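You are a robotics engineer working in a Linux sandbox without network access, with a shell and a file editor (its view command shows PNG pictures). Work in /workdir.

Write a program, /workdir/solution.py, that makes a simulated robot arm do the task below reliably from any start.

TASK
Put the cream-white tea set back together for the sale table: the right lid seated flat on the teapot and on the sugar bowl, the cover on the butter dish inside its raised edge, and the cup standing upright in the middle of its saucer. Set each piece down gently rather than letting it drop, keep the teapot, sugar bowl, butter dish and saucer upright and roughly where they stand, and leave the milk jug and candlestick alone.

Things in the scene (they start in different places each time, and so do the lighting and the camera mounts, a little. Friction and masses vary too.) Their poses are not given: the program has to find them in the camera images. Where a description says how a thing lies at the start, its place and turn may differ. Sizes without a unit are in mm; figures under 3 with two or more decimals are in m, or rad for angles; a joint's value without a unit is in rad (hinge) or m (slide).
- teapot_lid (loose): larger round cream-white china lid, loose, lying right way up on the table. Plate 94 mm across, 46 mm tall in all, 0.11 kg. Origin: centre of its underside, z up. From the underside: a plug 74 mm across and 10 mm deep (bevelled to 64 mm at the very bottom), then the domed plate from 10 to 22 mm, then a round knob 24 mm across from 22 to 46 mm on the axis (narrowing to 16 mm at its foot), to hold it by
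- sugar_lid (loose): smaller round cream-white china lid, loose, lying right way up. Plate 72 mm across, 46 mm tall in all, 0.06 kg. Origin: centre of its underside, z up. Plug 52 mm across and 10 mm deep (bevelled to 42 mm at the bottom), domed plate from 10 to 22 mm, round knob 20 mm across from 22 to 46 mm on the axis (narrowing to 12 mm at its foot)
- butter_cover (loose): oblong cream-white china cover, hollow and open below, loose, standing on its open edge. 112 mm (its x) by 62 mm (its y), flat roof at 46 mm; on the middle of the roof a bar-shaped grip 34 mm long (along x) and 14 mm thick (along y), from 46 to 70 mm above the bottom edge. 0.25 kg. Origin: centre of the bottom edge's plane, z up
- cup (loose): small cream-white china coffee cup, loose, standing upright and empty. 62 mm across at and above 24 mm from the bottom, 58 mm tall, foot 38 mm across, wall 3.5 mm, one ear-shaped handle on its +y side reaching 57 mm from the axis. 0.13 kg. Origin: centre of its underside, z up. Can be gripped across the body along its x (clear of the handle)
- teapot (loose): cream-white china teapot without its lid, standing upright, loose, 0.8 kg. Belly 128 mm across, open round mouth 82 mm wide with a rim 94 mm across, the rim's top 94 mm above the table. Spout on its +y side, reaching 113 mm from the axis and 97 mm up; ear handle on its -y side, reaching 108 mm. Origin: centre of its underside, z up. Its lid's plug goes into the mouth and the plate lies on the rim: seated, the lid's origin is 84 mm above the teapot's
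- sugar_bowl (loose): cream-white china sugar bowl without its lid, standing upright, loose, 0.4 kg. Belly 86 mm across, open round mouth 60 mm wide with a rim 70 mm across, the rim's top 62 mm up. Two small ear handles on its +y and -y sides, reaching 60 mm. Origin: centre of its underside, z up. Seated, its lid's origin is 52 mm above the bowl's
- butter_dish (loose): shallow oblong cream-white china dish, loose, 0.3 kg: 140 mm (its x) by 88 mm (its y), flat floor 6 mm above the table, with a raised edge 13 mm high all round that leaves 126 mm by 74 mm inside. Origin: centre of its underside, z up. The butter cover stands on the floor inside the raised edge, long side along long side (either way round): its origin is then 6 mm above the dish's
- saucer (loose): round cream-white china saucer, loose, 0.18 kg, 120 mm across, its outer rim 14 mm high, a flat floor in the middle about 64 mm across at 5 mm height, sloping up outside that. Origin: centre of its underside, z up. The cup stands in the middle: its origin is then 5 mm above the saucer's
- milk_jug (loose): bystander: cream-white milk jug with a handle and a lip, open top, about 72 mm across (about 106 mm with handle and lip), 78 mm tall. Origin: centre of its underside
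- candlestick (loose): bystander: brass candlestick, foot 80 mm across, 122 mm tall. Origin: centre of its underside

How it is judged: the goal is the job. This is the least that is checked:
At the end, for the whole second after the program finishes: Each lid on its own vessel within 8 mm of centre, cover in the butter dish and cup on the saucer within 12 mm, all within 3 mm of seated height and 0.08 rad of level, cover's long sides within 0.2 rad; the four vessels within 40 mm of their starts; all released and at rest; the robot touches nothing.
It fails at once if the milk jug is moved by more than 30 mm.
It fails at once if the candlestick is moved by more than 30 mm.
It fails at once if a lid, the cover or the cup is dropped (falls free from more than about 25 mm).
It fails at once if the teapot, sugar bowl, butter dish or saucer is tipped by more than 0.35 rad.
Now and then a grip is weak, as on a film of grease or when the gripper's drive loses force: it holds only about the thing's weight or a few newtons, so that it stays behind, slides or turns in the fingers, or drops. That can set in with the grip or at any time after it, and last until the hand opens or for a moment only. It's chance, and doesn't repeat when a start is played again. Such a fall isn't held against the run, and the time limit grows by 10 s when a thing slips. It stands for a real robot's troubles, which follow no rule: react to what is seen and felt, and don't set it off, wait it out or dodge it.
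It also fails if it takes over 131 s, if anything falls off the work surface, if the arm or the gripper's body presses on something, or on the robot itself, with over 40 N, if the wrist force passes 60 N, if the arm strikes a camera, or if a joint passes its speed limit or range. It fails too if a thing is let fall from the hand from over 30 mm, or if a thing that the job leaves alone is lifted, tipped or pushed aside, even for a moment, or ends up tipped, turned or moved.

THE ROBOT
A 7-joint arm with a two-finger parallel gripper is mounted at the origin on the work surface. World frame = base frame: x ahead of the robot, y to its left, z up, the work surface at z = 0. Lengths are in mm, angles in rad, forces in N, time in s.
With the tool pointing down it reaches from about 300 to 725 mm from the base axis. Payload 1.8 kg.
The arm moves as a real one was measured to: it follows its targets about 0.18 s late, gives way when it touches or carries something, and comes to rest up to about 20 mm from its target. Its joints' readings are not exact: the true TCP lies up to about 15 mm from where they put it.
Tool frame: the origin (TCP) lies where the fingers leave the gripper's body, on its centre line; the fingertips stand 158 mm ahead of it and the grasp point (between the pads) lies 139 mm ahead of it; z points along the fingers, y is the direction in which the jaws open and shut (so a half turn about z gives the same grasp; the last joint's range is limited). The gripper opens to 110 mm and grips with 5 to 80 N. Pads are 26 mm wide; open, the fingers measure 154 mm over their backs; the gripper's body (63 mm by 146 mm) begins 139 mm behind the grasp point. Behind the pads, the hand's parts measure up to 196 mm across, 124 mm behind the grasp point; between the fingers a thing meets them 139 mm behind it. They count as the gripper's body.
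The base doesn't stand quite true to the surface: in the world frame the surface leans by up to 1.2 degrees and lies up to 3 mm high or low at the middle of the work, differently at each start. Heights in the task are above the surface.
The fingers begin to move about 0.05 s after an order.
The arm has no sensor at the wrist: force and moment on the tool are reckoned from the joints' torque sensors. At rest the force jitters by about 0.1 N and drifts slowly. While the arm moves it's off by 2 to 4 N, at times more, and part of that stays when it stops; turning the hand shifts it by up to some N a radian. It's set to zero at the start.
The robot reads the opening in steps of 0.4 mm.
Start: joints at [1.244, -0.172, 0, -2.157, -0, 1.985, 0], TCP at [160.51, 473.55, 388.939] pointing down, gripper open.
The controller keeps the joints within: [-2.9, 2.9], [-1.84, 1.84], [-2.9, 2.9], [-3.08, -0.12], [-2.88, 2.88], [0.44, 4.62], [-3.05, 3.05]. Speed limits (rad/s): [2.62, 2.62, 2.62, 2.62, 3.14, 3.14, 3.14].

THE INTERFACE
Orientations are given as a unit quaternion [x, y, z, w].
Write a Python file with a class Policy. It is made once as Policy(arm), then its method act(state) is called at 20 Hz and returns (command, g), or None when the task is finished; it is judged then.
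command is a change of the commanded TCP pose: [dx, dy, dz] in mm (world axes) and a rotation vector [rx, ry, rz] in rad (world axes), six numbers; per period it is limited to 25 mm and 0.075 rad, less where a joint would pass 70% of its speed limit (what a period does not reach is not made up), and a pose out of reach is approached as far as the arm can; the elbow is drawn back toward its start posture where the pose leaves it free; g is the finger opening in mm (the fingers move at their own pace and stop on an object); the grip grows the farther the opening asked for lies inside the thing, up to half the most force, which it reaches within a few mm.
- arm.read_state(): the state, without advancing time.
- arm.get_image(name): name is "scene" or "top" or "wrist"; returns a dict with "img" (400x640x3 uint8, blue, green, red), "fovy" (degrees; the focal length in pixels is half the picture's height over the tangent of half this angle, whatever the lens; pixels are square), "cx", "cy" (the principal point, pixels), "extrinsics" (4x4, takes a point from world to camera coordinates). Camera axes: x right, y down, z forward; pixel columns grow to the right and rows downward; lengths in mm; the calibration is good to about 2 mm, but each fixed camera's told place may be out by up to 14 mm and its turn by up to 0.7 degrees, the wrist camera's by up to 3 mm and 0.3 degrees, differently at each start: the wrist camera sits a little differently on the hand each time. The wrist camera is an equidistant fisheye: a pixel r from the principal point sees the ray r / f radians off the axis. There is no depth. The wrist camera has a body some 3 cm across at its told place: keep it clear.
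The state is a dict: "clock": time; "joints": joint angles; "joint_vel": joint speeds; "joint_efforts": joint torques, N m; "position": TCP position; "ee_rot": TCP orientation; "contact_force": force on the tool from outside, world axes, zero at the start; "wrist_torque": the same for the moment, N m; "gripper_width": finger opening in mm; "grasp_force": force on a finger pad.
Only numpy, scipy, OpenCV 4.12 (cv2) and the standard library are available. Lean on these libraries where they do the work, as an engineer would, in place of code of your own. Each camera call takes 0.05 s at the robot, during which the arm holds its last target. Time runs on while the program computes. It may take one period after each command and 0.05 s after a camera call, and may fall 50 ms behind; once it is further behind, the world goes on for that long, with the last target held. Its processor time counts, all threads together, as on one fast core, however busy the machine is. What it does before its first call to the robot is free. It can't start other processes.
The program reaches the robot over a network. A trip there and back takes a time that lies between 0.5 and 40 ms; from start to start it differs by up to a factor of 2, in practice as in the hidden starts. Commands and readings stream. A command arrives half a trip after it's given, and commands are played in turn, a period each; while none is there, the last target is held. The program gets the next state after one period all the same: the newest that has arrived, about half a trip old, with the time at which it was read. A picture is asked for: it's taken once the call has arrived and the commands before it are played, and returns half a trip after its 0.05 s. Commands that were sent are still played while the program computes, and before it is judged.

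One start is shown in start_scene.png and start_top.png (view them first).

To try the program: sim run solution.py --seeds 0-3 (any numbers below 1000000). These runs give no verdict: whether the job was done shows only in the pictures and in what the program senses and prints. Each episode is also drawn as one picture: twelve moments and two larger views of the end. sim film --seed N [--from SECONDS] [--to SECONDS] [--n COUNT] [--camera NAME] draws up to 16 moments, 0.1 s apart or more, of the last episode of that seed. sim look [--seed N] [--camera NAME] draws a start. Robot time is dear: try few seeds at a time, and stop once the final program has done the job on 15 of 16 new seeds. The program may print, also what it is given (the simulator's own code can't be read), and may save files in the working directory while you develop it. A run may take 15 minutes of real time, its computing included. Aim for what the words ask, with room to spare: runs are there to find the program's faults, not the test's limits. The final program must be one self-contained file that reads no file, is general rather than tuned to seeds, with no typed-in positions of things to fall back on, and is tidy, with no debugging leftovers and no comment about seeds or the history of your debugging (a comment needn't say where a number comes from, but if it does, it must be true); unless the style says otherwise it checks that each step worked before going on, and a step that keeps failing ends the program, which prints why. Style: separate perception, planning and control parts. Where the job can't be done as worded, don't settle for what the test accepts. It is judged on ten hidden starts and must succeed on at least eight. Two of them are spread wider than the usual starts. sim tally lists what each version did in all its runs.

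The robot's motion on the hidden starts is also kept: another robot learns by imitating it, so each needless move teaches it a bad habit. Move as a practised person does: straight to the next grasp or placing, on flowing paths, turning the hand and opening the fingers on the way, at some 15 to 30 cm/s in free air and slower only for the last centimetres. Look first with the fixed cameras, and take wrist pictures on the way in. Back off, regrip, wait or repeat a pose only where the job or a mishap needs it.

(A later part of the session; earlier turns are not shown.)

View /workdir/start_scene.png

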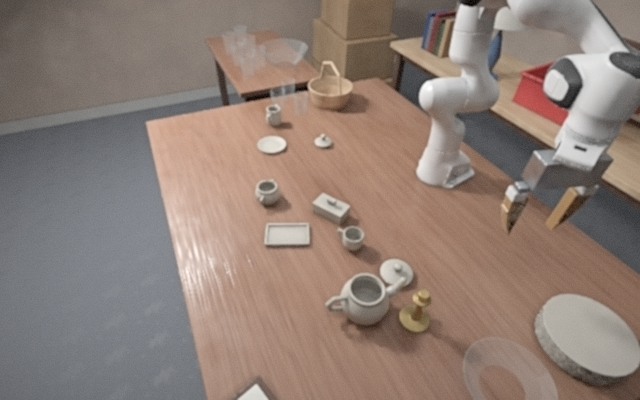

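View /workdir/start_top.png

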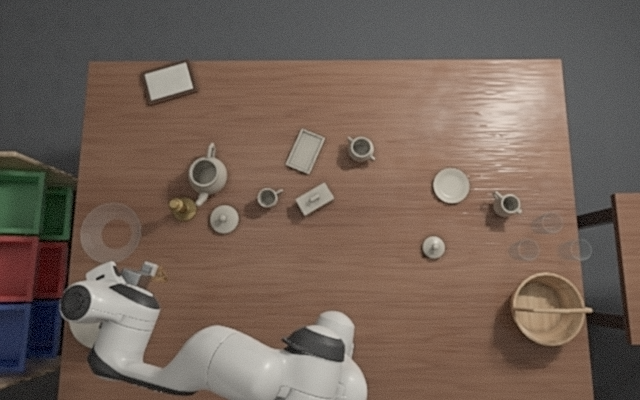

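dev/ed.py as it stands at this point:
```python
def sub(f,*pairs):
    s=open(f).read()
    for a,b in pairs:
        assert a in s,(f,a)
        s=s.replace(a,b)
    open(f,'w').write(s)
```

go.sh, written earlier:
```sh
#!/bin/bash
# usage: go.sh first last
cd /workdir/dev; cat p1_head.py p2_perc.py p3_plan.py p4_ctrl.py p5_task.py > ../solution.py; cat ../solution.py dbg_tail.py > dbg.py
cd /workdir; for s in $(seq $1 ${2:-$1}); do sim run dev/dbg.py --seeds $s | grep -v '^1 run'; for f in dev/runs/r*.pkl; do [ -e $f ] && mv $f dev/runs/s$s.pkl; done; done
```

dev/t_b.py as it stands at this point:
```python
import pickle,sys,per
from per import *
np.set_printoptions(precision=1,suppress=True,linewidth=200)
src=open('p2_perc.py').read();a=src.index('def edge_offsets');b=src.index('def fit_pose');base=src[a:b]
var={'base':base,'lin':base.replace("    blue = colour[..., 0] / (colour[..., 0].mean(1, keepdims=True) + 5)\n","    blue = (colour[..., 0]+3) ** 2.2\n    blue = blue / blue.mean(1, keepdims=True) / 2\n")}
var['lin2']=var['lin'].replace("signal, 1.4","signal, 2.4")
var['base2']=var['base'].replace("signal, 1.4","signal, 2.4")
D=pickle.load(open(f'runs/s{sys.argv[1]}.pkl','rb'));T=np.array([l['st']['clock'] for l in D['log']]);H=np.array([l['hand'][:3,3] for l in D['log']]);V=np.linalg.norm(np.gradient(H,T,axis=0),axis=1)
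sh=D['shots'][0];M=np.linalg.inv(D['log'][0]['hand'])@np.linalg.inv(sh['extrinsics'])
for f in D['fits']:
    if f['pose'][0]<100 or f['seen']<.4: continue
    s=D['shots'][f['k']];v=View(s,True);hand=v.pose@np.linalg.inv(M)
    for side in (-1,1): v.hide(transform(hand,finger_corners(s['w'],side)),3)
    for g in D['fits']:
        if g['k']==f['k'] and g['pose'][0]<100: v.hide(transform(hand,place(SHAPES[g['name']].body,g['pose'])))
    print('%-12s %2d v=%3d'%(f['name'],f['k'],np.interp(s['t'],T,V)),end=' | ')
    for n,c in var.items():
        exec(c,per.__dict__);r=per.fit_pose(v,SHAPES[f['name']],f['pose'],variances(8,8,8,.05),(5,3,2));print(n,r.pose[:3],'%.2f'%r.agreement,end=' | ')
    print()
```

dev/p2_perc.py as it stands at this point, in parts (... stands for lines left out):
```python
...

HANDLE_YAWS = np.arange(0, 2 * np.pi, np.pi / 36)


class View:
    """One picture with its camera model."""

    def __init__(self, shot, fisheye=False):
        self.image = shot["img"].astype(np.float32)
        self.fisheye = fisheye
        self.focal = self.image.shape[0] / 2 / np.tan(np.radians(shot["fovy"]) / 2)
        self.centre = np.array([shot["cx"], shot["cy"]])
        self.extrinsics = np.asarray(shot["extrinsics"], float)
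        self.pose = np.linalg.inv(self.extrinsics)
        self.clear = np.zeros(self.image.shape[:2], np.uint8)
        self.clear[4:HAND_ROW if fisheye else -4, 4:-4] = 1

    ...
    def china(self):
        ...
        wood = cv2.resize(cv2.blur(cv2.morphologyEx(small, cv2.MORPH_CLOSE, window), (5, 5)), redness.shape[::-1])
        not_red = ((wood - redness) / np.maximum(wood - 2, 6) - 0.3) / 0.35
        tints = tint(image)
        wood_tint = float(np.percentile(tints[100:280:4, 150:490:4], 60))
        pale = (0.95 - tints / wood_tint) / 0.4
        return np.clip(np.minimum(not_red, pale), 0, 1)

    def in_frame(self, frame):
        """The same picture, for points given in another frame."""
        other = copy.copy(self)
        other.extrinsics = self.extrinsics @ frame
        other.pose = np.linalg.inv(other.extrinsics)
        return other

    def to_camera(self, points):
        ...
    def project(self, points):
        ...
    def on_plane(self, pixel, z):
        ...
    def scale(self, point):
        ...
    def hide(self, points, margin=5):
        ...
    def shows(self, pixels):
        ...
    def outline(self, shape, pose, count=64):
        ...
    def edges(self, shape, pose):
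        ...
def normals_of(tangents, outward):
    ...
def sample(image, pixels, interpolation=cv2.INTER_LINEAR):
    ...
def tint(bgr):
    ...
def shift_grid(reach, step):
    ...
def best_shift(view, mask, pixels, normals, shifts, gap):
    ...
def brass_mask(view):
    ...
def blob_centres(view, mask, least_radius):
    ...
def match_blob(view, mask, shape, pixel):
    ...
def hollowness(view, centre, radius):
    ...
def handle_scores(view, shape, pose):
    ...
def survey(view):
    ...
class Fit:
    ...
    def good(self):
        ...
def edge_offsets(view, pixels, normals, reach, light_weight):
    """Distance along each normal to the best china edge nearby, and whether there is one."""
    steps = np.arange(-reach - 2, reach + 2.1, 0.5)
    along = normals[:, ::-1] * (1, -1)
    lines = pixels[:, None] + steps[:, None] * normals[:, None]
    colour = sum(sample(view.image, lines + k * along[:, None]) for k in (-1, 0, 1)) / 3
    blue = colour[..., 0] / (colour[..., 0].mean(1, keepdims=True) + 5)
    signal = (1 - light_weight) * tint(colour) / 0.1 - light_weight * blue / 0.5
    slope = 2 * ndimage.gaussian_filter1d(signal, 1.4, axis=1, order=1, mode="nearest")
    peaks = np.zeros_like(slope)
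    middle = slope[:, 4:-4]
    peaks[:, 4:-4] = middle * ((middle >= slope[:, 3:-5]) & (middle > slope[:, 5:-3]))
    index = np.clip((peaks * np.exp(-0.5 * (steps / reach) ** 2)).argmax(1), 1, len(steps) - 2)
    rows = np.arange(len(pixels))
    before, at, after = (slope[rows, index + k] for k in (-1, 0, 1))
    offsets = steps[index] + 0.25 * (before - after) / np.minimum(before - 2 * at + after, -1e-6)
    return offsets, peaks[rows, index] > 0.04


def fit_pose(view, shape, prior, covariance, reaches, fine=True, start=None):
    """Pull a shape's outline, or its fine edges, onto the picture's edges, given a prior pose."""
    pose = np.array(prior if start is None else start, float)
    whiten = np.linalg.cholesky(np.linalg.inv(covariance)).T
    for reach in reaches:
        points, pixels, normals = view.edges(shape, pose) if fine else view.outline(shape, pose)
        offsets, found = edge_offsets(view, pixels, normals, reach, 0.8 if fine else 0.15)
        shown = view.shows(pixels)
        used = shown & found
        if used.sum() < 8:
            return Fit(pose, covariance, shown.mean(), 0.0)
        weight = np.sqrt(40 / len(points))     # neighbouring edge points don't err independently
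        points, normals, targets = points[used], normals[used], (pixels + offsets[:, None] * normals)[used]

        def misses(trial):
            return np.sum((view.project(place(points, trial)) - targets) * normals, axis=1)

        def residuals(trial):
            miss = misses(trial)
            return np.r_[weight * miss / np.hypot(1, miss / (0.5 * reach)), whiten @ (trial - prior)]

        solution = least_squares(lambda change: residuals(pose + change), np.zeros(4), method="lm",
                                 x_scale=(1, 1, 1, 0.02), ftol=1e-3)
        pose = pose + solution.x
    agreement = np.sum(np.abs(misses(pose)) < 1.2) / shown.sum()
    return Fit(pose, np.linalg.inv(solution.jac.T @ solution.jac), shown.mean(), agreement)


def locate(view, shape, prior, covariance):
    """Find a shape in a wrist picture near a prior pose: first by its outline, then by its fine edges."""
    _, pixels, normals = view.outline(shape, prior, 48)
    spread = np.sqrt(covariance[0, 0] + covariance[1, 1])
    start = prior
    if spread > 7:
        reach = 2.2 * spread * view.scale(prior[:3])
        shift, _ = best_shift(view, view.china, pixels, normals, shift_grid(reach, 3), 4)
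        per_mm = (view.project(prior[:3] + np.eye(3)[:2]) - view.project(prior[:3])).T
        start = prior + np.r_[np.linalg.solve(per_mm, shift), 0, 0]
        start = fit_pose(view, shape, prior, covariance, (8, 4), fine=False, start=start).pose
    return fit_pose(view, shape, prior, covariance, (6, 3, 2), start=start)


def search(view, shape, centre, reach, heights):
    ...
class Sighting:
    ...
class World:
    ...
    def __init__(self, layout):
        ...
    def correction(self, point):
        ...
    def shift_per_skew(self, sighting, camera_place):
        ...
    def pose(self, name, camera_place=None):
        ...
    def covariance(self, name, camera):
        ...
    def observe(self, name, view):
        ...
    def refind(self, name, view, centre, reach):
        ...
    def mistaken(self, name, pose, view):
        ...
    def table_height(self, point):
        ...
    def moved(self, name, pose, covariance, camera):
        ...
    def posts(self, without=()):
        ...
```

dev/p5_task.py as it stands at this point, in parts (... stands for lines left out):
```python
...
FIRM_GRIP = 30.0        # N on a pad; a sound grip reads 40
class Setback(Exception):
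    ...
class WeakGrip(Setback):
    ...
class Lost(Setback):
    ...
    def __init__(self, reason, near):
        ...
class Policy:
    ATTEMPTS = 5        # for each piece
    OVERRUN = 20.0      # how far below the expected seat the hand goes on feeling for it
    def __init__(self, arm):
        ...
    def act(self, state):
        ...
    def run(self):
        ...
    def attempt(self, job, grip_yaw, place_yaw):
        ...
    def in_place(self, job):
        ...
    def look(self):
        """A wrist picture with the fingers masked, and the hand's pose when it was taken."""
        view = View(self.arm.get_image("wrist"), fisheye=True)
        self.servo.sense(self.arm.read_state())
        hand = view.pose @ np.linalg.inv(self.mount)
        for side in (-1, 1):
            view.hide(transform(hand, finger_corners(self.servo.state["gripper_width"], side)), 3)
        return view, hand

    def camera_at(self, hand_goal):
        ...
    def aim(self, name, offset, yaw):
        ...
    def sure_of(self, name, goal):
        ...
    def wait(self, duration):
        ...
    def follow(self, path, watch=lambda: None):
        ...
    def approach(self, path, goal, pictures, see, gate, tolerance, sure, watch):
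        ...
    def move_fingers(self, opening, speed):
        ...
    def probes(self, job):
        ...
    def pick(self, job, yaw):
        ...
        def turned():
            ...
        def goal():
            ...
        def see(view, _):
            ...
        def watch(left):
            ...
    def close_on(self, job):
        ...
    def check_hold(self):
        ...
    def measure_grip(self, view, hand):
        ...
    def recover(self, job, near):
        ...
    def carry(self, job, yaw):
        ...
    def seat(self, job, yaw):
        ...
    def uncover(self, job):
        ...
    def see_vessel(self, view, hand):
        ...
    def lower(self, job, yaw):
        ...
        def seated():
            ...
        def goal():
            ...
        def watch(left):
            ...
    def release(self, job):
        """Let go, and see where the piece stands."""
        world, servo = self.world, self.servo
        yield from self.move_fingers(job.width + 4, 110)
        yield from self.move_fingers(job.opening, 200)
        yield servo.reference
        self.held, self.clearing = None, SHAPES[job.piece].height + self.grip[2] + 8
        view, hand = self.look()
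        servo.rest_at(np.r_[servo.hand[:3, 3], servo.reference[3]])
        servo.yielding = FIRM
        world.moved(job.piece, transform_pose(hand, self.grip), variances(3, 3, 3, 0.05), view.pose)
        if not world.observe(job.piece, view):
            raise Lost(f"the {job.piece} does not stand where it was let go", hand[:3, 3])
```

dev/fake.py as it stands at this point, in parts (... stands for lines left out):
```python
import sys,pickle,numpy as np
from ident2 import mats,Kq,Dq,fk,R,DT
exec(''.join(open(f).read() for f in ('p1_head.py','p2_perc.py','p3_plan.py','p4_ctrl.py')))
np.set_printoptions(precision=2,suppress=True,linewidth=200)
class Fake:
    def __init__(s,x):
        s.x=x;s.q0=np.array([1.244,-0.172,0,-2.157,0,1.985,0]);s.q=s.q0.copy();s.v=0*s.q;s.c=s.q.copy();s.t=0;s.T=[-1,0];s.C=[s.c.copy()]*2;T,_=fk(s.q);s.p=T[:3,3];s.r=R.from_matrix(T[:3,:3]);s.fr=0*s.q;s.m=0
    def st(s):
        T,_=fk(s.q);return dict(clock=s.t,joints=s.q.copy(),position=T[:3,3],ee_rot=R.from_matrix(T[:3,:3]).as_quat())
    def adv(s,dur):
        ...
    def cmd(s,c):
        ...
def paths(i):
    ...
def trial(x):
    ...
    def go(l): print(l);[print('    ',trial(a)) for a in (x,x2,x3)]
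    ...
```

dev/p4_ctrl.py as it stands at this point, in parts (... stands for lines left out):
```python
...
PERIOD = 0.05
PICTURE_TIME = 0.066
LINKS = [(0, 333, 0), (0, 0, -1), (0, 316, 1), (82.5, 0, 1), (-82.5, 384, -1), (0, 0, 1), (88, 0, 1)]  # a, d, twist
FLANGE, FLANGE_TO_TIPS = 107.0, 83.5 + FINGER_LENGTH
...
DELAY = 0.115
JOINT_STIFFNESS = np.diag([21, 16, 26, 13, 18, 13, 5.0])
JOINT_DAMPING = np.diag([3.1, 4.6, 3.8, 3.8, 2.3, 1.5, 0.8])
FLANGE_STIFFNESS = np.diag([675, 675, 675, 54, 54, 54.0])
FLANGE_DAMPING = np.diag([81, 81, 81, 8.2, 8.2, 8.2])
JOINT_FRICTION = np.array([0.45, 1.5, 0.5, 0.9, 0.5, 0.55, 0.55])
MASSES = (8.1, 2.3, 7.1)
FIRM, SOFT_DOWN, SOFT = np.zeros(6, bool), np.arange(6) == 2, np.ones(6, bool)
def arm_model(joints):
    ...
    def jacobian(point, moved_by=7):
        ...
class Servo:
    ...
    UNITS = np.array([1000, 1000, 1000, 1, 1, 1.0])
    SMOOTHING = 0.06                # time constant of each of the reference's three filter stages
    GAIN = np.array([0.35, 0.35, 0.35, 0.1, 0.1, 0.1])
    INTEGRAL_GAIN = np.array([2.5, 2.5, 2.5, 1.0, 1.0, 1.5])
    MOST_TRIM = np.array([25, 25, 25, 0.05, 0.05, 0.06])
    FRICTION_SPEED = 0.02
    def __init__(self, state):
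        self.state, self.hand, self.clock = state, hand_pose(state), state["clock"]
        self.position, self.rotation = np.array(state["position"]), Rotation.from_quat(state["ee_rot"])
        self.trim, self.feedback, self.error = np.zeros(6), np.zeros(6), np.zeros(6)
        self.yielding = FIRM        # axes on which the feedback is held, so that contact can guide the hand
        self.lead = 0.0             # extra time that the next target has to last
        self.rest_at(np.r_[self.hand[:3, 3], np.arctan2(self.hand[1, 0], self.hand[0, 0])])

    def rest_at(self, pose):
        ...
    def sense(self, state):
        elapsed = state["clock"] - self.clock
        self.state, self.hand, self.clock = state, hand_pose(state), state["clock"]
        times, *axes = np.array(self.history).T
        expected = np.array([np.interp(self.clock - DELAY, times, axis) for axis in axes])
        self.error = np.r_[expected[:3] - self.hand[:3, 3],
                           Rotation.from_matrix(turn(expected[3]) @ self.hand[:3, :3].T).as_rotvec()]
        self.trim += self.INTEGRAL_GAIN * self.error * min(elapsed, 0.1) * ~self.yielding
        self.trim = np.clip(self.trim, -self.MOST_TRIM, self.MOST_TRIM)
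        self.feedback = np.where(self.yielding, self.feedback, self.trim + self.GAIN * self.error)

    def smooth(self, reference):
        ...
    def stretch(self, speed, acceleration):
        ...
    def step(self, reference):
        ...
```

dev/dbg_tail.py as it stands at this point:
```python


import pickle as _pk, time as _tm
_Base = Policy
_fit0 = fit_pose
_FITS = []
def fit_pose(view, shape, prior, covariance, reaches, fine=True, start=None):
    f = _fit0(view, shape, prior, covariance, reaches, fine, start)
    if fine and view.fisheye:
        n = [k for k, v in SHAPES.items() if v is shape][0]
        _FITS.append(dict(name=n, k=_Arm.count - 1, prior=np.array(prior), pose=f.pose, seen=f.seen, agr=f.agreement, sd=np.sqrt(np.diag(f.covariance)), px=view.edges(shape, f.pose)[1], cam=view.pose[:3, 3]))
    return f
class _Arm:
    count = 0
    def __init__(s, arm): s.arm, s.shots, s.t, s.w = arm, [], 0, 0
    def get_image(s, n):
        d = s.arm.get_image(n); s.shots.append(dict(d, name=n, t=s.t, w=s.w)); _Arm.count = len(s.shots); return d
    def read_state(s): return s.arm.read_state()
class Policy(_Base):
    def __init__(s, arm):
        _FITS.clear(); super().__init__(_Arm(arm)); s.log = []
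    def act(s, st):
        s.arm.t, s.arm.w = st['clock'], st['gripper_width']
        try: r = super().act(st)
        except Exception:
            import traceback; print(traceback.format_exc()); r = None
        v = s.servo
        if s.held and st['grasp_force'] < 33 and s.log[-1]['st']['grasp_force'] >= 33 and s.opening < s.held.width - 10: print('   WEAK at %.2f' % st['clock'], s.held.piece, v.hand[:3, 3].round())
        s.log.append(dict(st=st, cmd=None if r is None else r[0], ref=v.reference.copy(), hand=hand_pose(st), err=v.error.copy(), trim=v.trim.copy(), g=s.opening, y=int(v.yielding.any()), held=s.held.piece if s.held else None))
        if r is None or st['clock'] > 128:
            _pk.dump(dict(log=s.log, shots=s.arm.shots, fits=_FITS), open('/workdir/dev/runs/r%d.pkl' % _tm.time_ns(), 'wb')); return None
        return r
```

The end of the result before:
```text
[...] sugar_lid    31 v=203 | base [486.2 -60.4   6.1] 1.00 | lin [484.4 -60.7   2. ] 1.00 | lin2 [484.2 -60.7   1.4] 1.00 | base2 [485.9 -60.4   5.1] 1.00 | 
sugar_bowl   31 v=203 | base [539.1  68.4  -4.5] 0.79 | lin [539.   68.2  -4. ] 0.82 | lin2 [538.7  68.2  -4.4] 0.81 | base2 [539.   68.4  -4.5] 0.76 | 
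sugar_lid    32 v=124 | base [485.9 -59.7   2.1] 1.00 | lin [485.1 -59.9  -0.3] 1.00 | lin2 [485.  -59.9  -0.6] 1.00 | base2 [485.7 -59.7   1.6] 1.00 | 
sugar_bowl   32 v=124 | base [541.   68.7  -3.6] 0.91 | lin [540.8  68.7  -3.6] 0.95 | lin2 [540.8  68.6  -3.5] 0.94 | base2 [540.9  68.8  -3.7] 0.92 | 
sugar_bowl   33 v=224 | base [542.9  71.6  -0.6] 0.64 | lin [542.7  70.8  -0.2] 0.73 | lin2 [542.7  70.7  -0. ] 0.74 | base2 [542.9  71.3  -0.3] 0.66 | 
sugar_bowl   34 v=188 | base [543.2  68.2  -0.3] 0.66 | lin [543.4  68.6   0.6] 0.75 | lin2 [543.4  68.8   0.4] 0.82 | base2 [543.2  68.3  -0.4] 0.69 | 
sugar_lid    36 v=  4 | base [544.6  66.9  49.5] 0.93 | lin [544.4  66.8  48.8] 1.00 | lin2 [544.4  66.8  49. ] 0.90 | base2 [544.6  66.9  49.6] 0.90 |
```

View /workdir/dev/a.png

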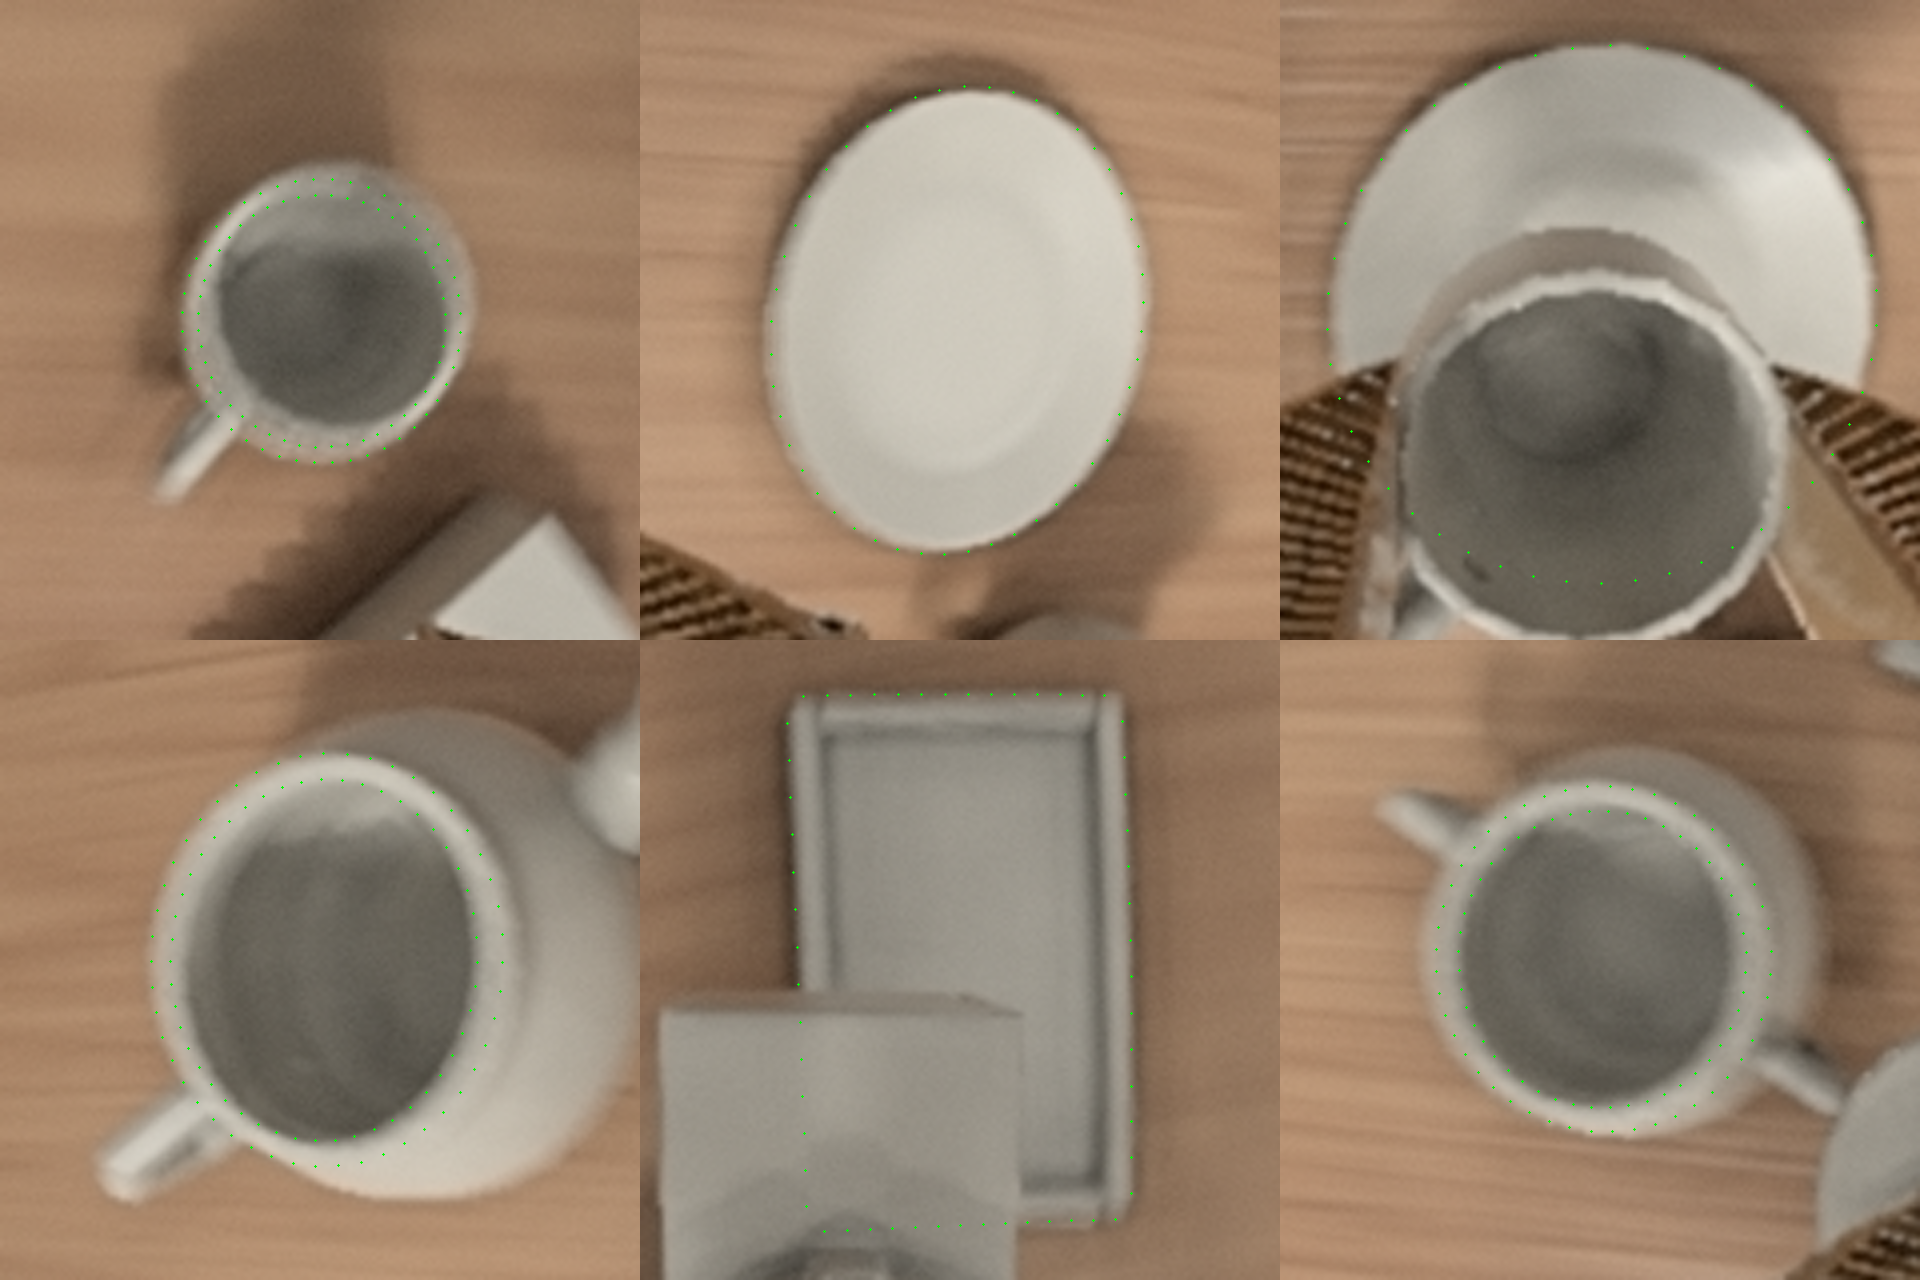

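```bash
cd /workdir/dev; python3 - <<'E'
from ed import sub
sub('p2_perc.py',("def __init__(self, shot, fisheye=False):","def __init__(self, shot, fisheye=False, speed=0.0):"),
("        self.fisheye = fisheye\n","        self.fisheye = fisheye\n        self.smear = speed / 200        # allowance for motion blur, in pixels\n"),
("        other.pose = np.linalg.inv(other.extrinsics)\n","        other.pose = np.linalg.inv(other.extrinsics)\n        other.smear = 0.0\n"),
('''    def in_frame(self, frame):
        """The same picture, for points given in another frame."""''','''    def in_frame(self, frame):
        """The same picture, for points given in a frame that moves with the camera."""'''),
('''    blue = colour[..., 0] / (colour[..., 0].mean(1, keepdims=True) + 5)
    signal = (1 - light_weight) * tint(colour) / 0.1 - light_weight * blue / 0.5
    slope = 2 * ndimage.gaussian_filter1d(signal, 1.4, axis=1, order=1, mode="nearest")
''','''    light = (colour[..., 0] + 3) ** 2.2         # blur shifts an edge unless it is measured in linear light
    signal = (1 - light_weight) * tint(colour) / 0.1 - light_weight * light / light.mean(1, keepdims=True)
    slope = 2 * ndimage.gaussian_filter1d(signal, 1.4 + 0.7 * view.smear, axis=1, order=1, mode="nearest")
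'''),
("np.abs(misses(pose)) < 1.2)","np.abs(misses(pose)) < 1.2 + 0.5 * view.smear)"),
("    return Fit(pose, np.linalg.inv(solution.jac.T @ solution.jac), shown.mean(), agreement)","    blur = variances(1, 1, 2, 0.004) * view.smear ** 2\n    return Fit(pose, np.linalg.inv(solution.jac.T @ solution.jac) + blur, shown.mean(), agreement)"),
("    return fit_pose(view, shape, prior, covariance, (6, 3, 2), start=start)","    return fit_pose(view, shape, prior, covariance, (3, 2) if spread < 2.5 else (6, 3, 2), start=start)"))
sub('p5_task.py',('''        view = View(self.arm.get_image("wrist"), fisheye=True)
        self.servo''','''        view = View(self.arm.get_image("wrist"), fisheye=True, speed=self.servo.speed)
        self.servo'''),
('''        world.moved(job.piece, transform_pose(hand, self.grip), variances(3, 3, 3, 0.05), view.pose)
        if not world.observe(job.piece, view):
            raise Lost(''','''        for spread in (1.5, 4):
            world.moved(job.piece, transform_pose(hand, self.grip), variances(1, 1, 1.3, 0.015) * spread ** 2, view.pose)
            if world.observe(job.piece, view):
                return
        raise Lost('''))
sub('p4_ctrl.py',("        self.state, self.hand, self.clock = state, hand_pose(state), state[\"clock\"]\n        times","        hand = hand_pose(state)\n        if elapsed > 0:\n            self.speed = np.linalg.norm(hand[:3, 3] - self.hand[:3, 3]) / elapsed\n        self.state, self.hand, self.clock = state, hand, state[\"clock\"]\n        times"),
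("        self.lead = 0.0  ","        self.speed = 0.0\n        self.lead = 0.0  "))
sub('dbg_tail.py',("        v = s.servo\n","""        v = s.servo
        if _DROP and r is not None and s.held and s.held.piece in _DROP and np.linalg.norm(v.hand[:2, 3] - s.lifted_from[:2] if s.lifted_from is not None else 0) > _DROP[s.held.piece] and st['grasp_force'] > 30:
            s.drop = (s.held.piece, 3); del _DROP[s.held.piece]; print('   FORCED DROP', st['clock'], v.hand[:3, 3].round(), round(v.speed))
        if r is not None and getattr(s, 'drop', (0, 0))[1] > 0:
            s.drop = (s.drop[0], s.drop[1] - 1); r = (r[0], st['gripper_width'] + 9)
"""),("_FITS = []\n","_FITS = []\nimport os as _os\n_DROP = eval(open('/workdir/dev/drop.txt').read())\n"))
E
echo "{}" > drop.txt; ./go.sh 26; echo "{'sugar_lid':60,'teapot_lid':60,'cup':60,'butter_cover':60}" > drop.txt; ./go.sh 24; echo "{}" > drop.txt
```

```text
seed 26: ran (36.49 s, 0.09 s of it while the program computed)
  peaks (forces smoothed over 0.04 s; joint_speed as a share of its limit): {'wrist_N': 8.14, 'joint_speed': 0.44}
  printed:
    cup touched True miss [ 0.2  1.3 -2.2] grip [ -0.04   0.2  -23.12   0.95] skew [ 0.005  0.005 -0.002] 7.4333
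       after [ 1.35  2.22 -1.99  0.97]
    teapot_lid touched True miss [-0.3 -1.5  1.8] grip [ -0.98  -1.13 -27.8    0.  ] skew [ 0.006 -0.002 -0.003] 14.0917
       after [ 0.12 -0.93  1.14 -0.59]
    butter_cover touched True miss [-0.1  2.6  5.9] grip [ -0.83  -0.35 -48.36   3.14] skew [ 0.007 -0.006 -0.005] 20.175
    20.2 s: the butter_cover stopped 6 mm above its seat
    butter_cover touched True miss [2.3 0.5 4.2] grip [ -1.39  -0.37 -48.33   3.14] skew [ 0.006 -0.005 -0.006] 24.2667
       after [ 3.72  0.5   5.37 -0.01]
    butter_cover touched True miss [ 0.9 -1.8  0.7] grip [ -4.65  -0.5  -57.44   3.13] skew [ 0.007 -0.004 -0.006] 28.6167
       after [ 1.57 -2.02  1.51 -0.  ]
    sugar_lid touched True miss [ 0.9 -0.3 -0.4] grip [ -1.03  -0.54 -26.28   0.  ] skew [ 0.008 -0.007 -0.008] 33.6667
       after [ 1.   -0.71 -1.53 -2.35]
    The tea set is together.
seed 26 drawn, picture: /workdir/pics/film_46_26.png
seed 24: ran (27.34 s, 1.86 s of it while the program computed)
  peaks (forces smoothed over 0.04 s; joint_speed as a share of its limit): {'wrist_N': 4.55, 'joint_speed': 0.49}
  printed:
       FORCED DROP 4.4667 [524.  67. 113.] 247
       WEAK at 4.63 sugar_lid [545.  62. 120.]
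    4.9 s: the sugar_lid slipped out of the fingers
       FORCED DROP 9.4917 [ 482. -162.  142.] 239
       WEAK at 9.59 butter_cover [ 505. -153.  143.]
    9.9 s: the butter_cover slipped out of the fingers
       after [-12.08  -8.55   7.99  -0.  ]
    14.1 s: the fingers closed to 0 mm on the butter_cover
       after [ 9.39 -2.94  8.58  0.  ]
    17.6 s: the fingers closed to 0 mm on the butter_cover
       after [12.96 -2.03  4.12  3.13]
    21.0 s: the fingers closed to 0 mm on the butter_cover
       after [13.48 -1.73  4.21  3.14]
    24.3 s: the fingers closed to 0 mm on the butter_cover
       after [13.23 -1.85  7.93  3.14]
    Giving up: the butter_cover is not in place after 5 attempts.
seed 24 drawn, picture: /workdir/pics/film_47_24.png
```

```bash
cd /workdir/dev; python3 show.py 26 fits 15 29; python3 show.py 26 log 19.7 20.3; python3 show.py 26 pics 18.5 27.5; cp a.png b.png; python3 show.py 24 pics 4 15; cp runs/s24.pkl runs/s9024.pkl; cp runs/s26.pkl runs/s9026.pkl
```

View /workdir/dev/b.png

View /workdir/dev/a.png

```text
15.46 19 butter_dish [662.  -37.3   6.5] 2.961 d [-8.2  1.1  5.3] seen 1.00 agr 0.91 [1.3 2.  3.2] cam [  7. 289. 370.]
16.18 21 butter_cover [393.4 212.6   0.5] 2.324 d [-4.2  2.   6.1] seen 0.59 agr 1.00 [1.2 1.1 3.6] cam [102. -32. 333.]
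16.40 22 butter_cover [393.7 213.2  -2.5] 2.324 d [ 0.4  0.4 -2.9] seen 0.70 agr 1.00 [0.8 0.7 1.7] cam [ 71. -40. 318.]
18.82 23 butter_cover [ -0.6  -0.4 -48.4] 3.141 d [-1.  -0.4  0.9] seen 0.48 agr 1.00 [0.3 0.4 1.6] cam [ 69.  17. 270.]
18.82 23 butter_dish [661.5 -36.4   4.2] 2.975 d [ 0.2  0.5 -0.8] seen 0.80 agr 0.62 [1.7 1.5 3.3] cam [-46.  94. 356.]
19.18 24 butter_cover [ -0.7  -0.4 -48.4] 3.141 d [-0.1  0.1  0. ] seen 0.48 agr 0.89 [0.2 0.2 0.5] cam [ 69.  17. 270.]
19.18 24 butter_dish [661.3 -39.2   2.8] 2.973 d [-0.1 -2.6 -1.4] seen 0.70 agr 0.82 [1.3 1.3 3.2] cam [ 23.  50. 353.]
19.39 25 butter_cover [ -0.8  -0.4 -48.4] 3.141 d [-0.1  0.   0. ] seen 0.48 agr 0.81 [0.2 0.2 0.5] cam [ 69.  17. 270.]
19.39 25 butter_dish [660.4 -39.5   1.9] 2.972 d [-0.8 -0.2 -0.9] seen 0.38 agr 0.90 [1.1 1.2 3.2] cam [ 57.  20. 340.]
19.61 26 butter_cover [ -0.8  -0.4 -48.4] 3.142 d [-0.1  0.   0. ] seen 0.48 agr 1.00 [0.2 0.2 0.5] cam [ 69.  17. 270.]
19.61 26 butter_dish [659.4 -38.5   1.7] 2.975 d [-1.   0.9 -0.1] seen 0.48 agr 0.93 [0.7 0.7 2.6] cam [ 70.   4. 316.]
21.68 27 butter_cover [ -0.9  -0.3 -48.4] 3.142 d [-0.1  0.   0. ] seen 0.48 agr 0.70 [0.3 0.2 0.5] cam [ 70.  17. 270.]
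21.68 27 butter_dish [660.2 -37.7   1. ] 2.974 d [ 0.8  0.4 -0.3] seen 0.71 agr 0.90 [0.6 0.3 1.5] cam [-29.  20. 334.]
22.53 28 butter_cover [ -1.2  -0.4 -48.3] 3.142 d [-0.3 -0.   0. ] seen 0.48 agr 1.00 [0.2 0.2 0.5] cam [ 70.  17. 270.]
22.53 28 butter_dish [660.9 -38.3   0.6] 2.975 d [ 0.8 -0.3 -0.6] seen 0.61 agr 0.88 [1.  0.9 2.4] cam [ 31.   9. 332.]
22.75 29 butter_cover [ -1.4  -0.4 -48.3] 3.143 d [-0.2 -0.   0. ] seen 0.48 agr 0.93 [0.2 0.2 0.5] cam [ 70.  17. 270.]
22.75 29 butter_dish [660.3 -37.9   0.6] 2.974 d [-0.7  0.5 -0.1] seen 0.48 agr 0.93 [0.8 0.8 2.4] cam [ 60.   6. 311.]
24.67 30 butter_cover [664.2 -37.3  12. ] 2.965 d [-1.5 -0.6 -0.7] seen 0.43 agr 0.92 [0.3 0.5 1.7] cam [ 70.   5. 271.]
26.77 31 butter_cover [ -1.5  -0.3 -54.3] 3.132 d [ 3.7 -0.3 -2.1] seen 0.48 agr 0.93 [0.3 0.4 1.7] cam [ 70.  17. 276.]
26.77 31 butter_dish [660.3 -37.7   0.7] 2.975 d [ 0.1 -0.2  0.5] seen 0.71 agr 0.93 [0.6 0.3 1.6] cam [-28.  20. 338.]
27.69 32 butter_cover [ -1.5  -0.2 -54.4] 3.133 d [ 0.   0.1 -0. ] seen 0.48 agr 0.26 [0.3 0.2 0.5] cam [ 70.  17. 276.]
27.69 32 butter_cover [ -4.6  -0.5 -57.5] 3.135 d [-3.2 -0.2  1.9] seen 0.48 agr 0.70 [0.3 0.7 3.2] cam [ 73.  17. 279.]
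27.69 32 butter_cover [ -5.2  -1.2 -65. ] 3.125 d [-3.7 -0.9  4.3] seen 0.48 agr 0.67 [0.3 0.7 3.3] cam [ 74.  18. 287.]
27.69 32 butter_cover [ -9.5  -0.3 -57.4] 3.129 d [-0.  -0.   1.9] seen 0.45 agr 0.24 [4.  0.6 3. ] cam [ 78.  17. 279.]
27.69 32 butter_cover [  6.5   0.2 -52.5] 3.153 d [-0.1  0.6  6.8] seen 0.52 agr 0.52 [4.  0.5 2. ] cam [ 62.  17. 274.]
27.69 32 butter_dish [660.9 -38.6   0.5] 2.975 d [ 0.6 -0.5 -0.4] seen 0.46 agr 0.92 [1.  1.  2.4] cam [ 35.  14. 336.]
27.91 33 butter_cover [ -4.7  -0.5 -57.4] 3.135 d [-0. -0.  0.] seen 0.48 agr 0.93 [0.2 0.2 0.5] cam [ 73.  17. 279.]
27.91 33 butter_dish [660.3 -38.4   0.1] 2.975 d [-0.6  0.2 -0.5] seen 0.50 agr 0.93 [0.8 0.8 2.4] cam [ 62.   6. 316.]
19.73 [660.6 -38.1  64.6] [659.2 -38.8  83.9] e [2.1 0.7 3.8] [ 0.2 -0.2  0.8] trim [-1.6  4.9  6.9] F [-1.2  0.2 -3.1] g 0.0 w 11.7 gf 40.0 
19.77 [660.6 -38.1  62.6] [659.4 -38.1  78.6] e [ 2.  -0.4  3.6] [ 0.2 -0.1  0.8] trim [-1.3  4.9  7.3] F [ 0.  -1.  -2.7] g 0.0 w 11.7 gf 40.0 
19.82 [660.5 -38.   60.8] [659.2 -37.2  74.3] e [ 2.1 -1.4  3.3] [ 0.2 -0.1  0.7] trim [-1.   4.7  7.7] F [-0.4 -0.7 -4.8] g 0.0 w 11.7 gf 40.0 
19.88 [660.5 -38.   59. ] [659.1 -36.2  70.9] e [ 2.1 -2.3  2.8] [ 0.2 -0.1  0.6] trim [-0.8  4.4  8.1] F [-0.1 -0.3 -4.4] g 0.0 w 11.7 gf 40.0 
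19.93 [660.5 -38.   57.3] [659.  -35.4  68.3] e [ 2.  -3.   2.1] [ 0.2 -0.1  0.6] trim [-0.5  4.   8.4] F [ 0.3  0.2 -3.5] g 0.0 w 11.7 gf 40.0 
19.98 [660.5 -38.   55.5] [659.  -34.9  66.3] e [ 1.8 -3.4  1.2] [ 0.1 -0.1  0.6] trim [-0.3  3.6  8.5] F [ 0.9  0.3 -2.9] g 0.0 w 11.7 gf 40.0 
20.02 [660.5 -38.   53.8] [659.2 -34.7  64.7] e [ 1.5 -3.5  0.3] [ 0.1 -0.1  0.6] trim [-0.1  3.2  8.5] F [ 0.3  0.4 -2.6] g 0.0 w 11.7 gf 40.0 
20.07 [660.5 -38.   52. ] [659.4 -34.9  63.4] e [ 1.2 -3.2 -0.6] [ 0.1 -0.   0.6] trim [0.  2.8 8.5] F [ 1.3  1.  -2.3] g 0.0 w 11.7 gf 40.0 
20.12 [660.5 -38.   50.3] [660.  -35.2  62.4] e [ 0.6 -2.8 -1.7] [0.  0.  0.7] trim [0.1 2.4 8.3] F [1.5 1.4 0.1] g 0.0 w 11.7 gf 40.0 Y
20.18 [660.4 -35.4  61.5] [660.4 -35.4  62. ] e [ 0.2 -2.6 -3.2] [-0.1  0.1  0.7] trim [0.1 2.1 8.3] F [1.7 1.9 0.8] g 0.0 w 11.7 gf 40.0 
20.23 [660.4 -35.4  63.6] [660.6 -35.5  61.8] e [-0.2  0.1 -1.7] [-0.1  0.1  0.8] trim [0.1 2.1 8. ] F [1.  1.6 1. ] g 0.0 w 11.7 gf 40.0 
20.27 [660.4 -35.4  67.9] [660.9 -35.5  61.5] e [-0.5  0.1 -1.5] [-0.2  0.2  0.8] trim [0.  2.1 7.8] F [1.9 1.3 1.1] g 0.0 w 11.7 gf 40.0
```

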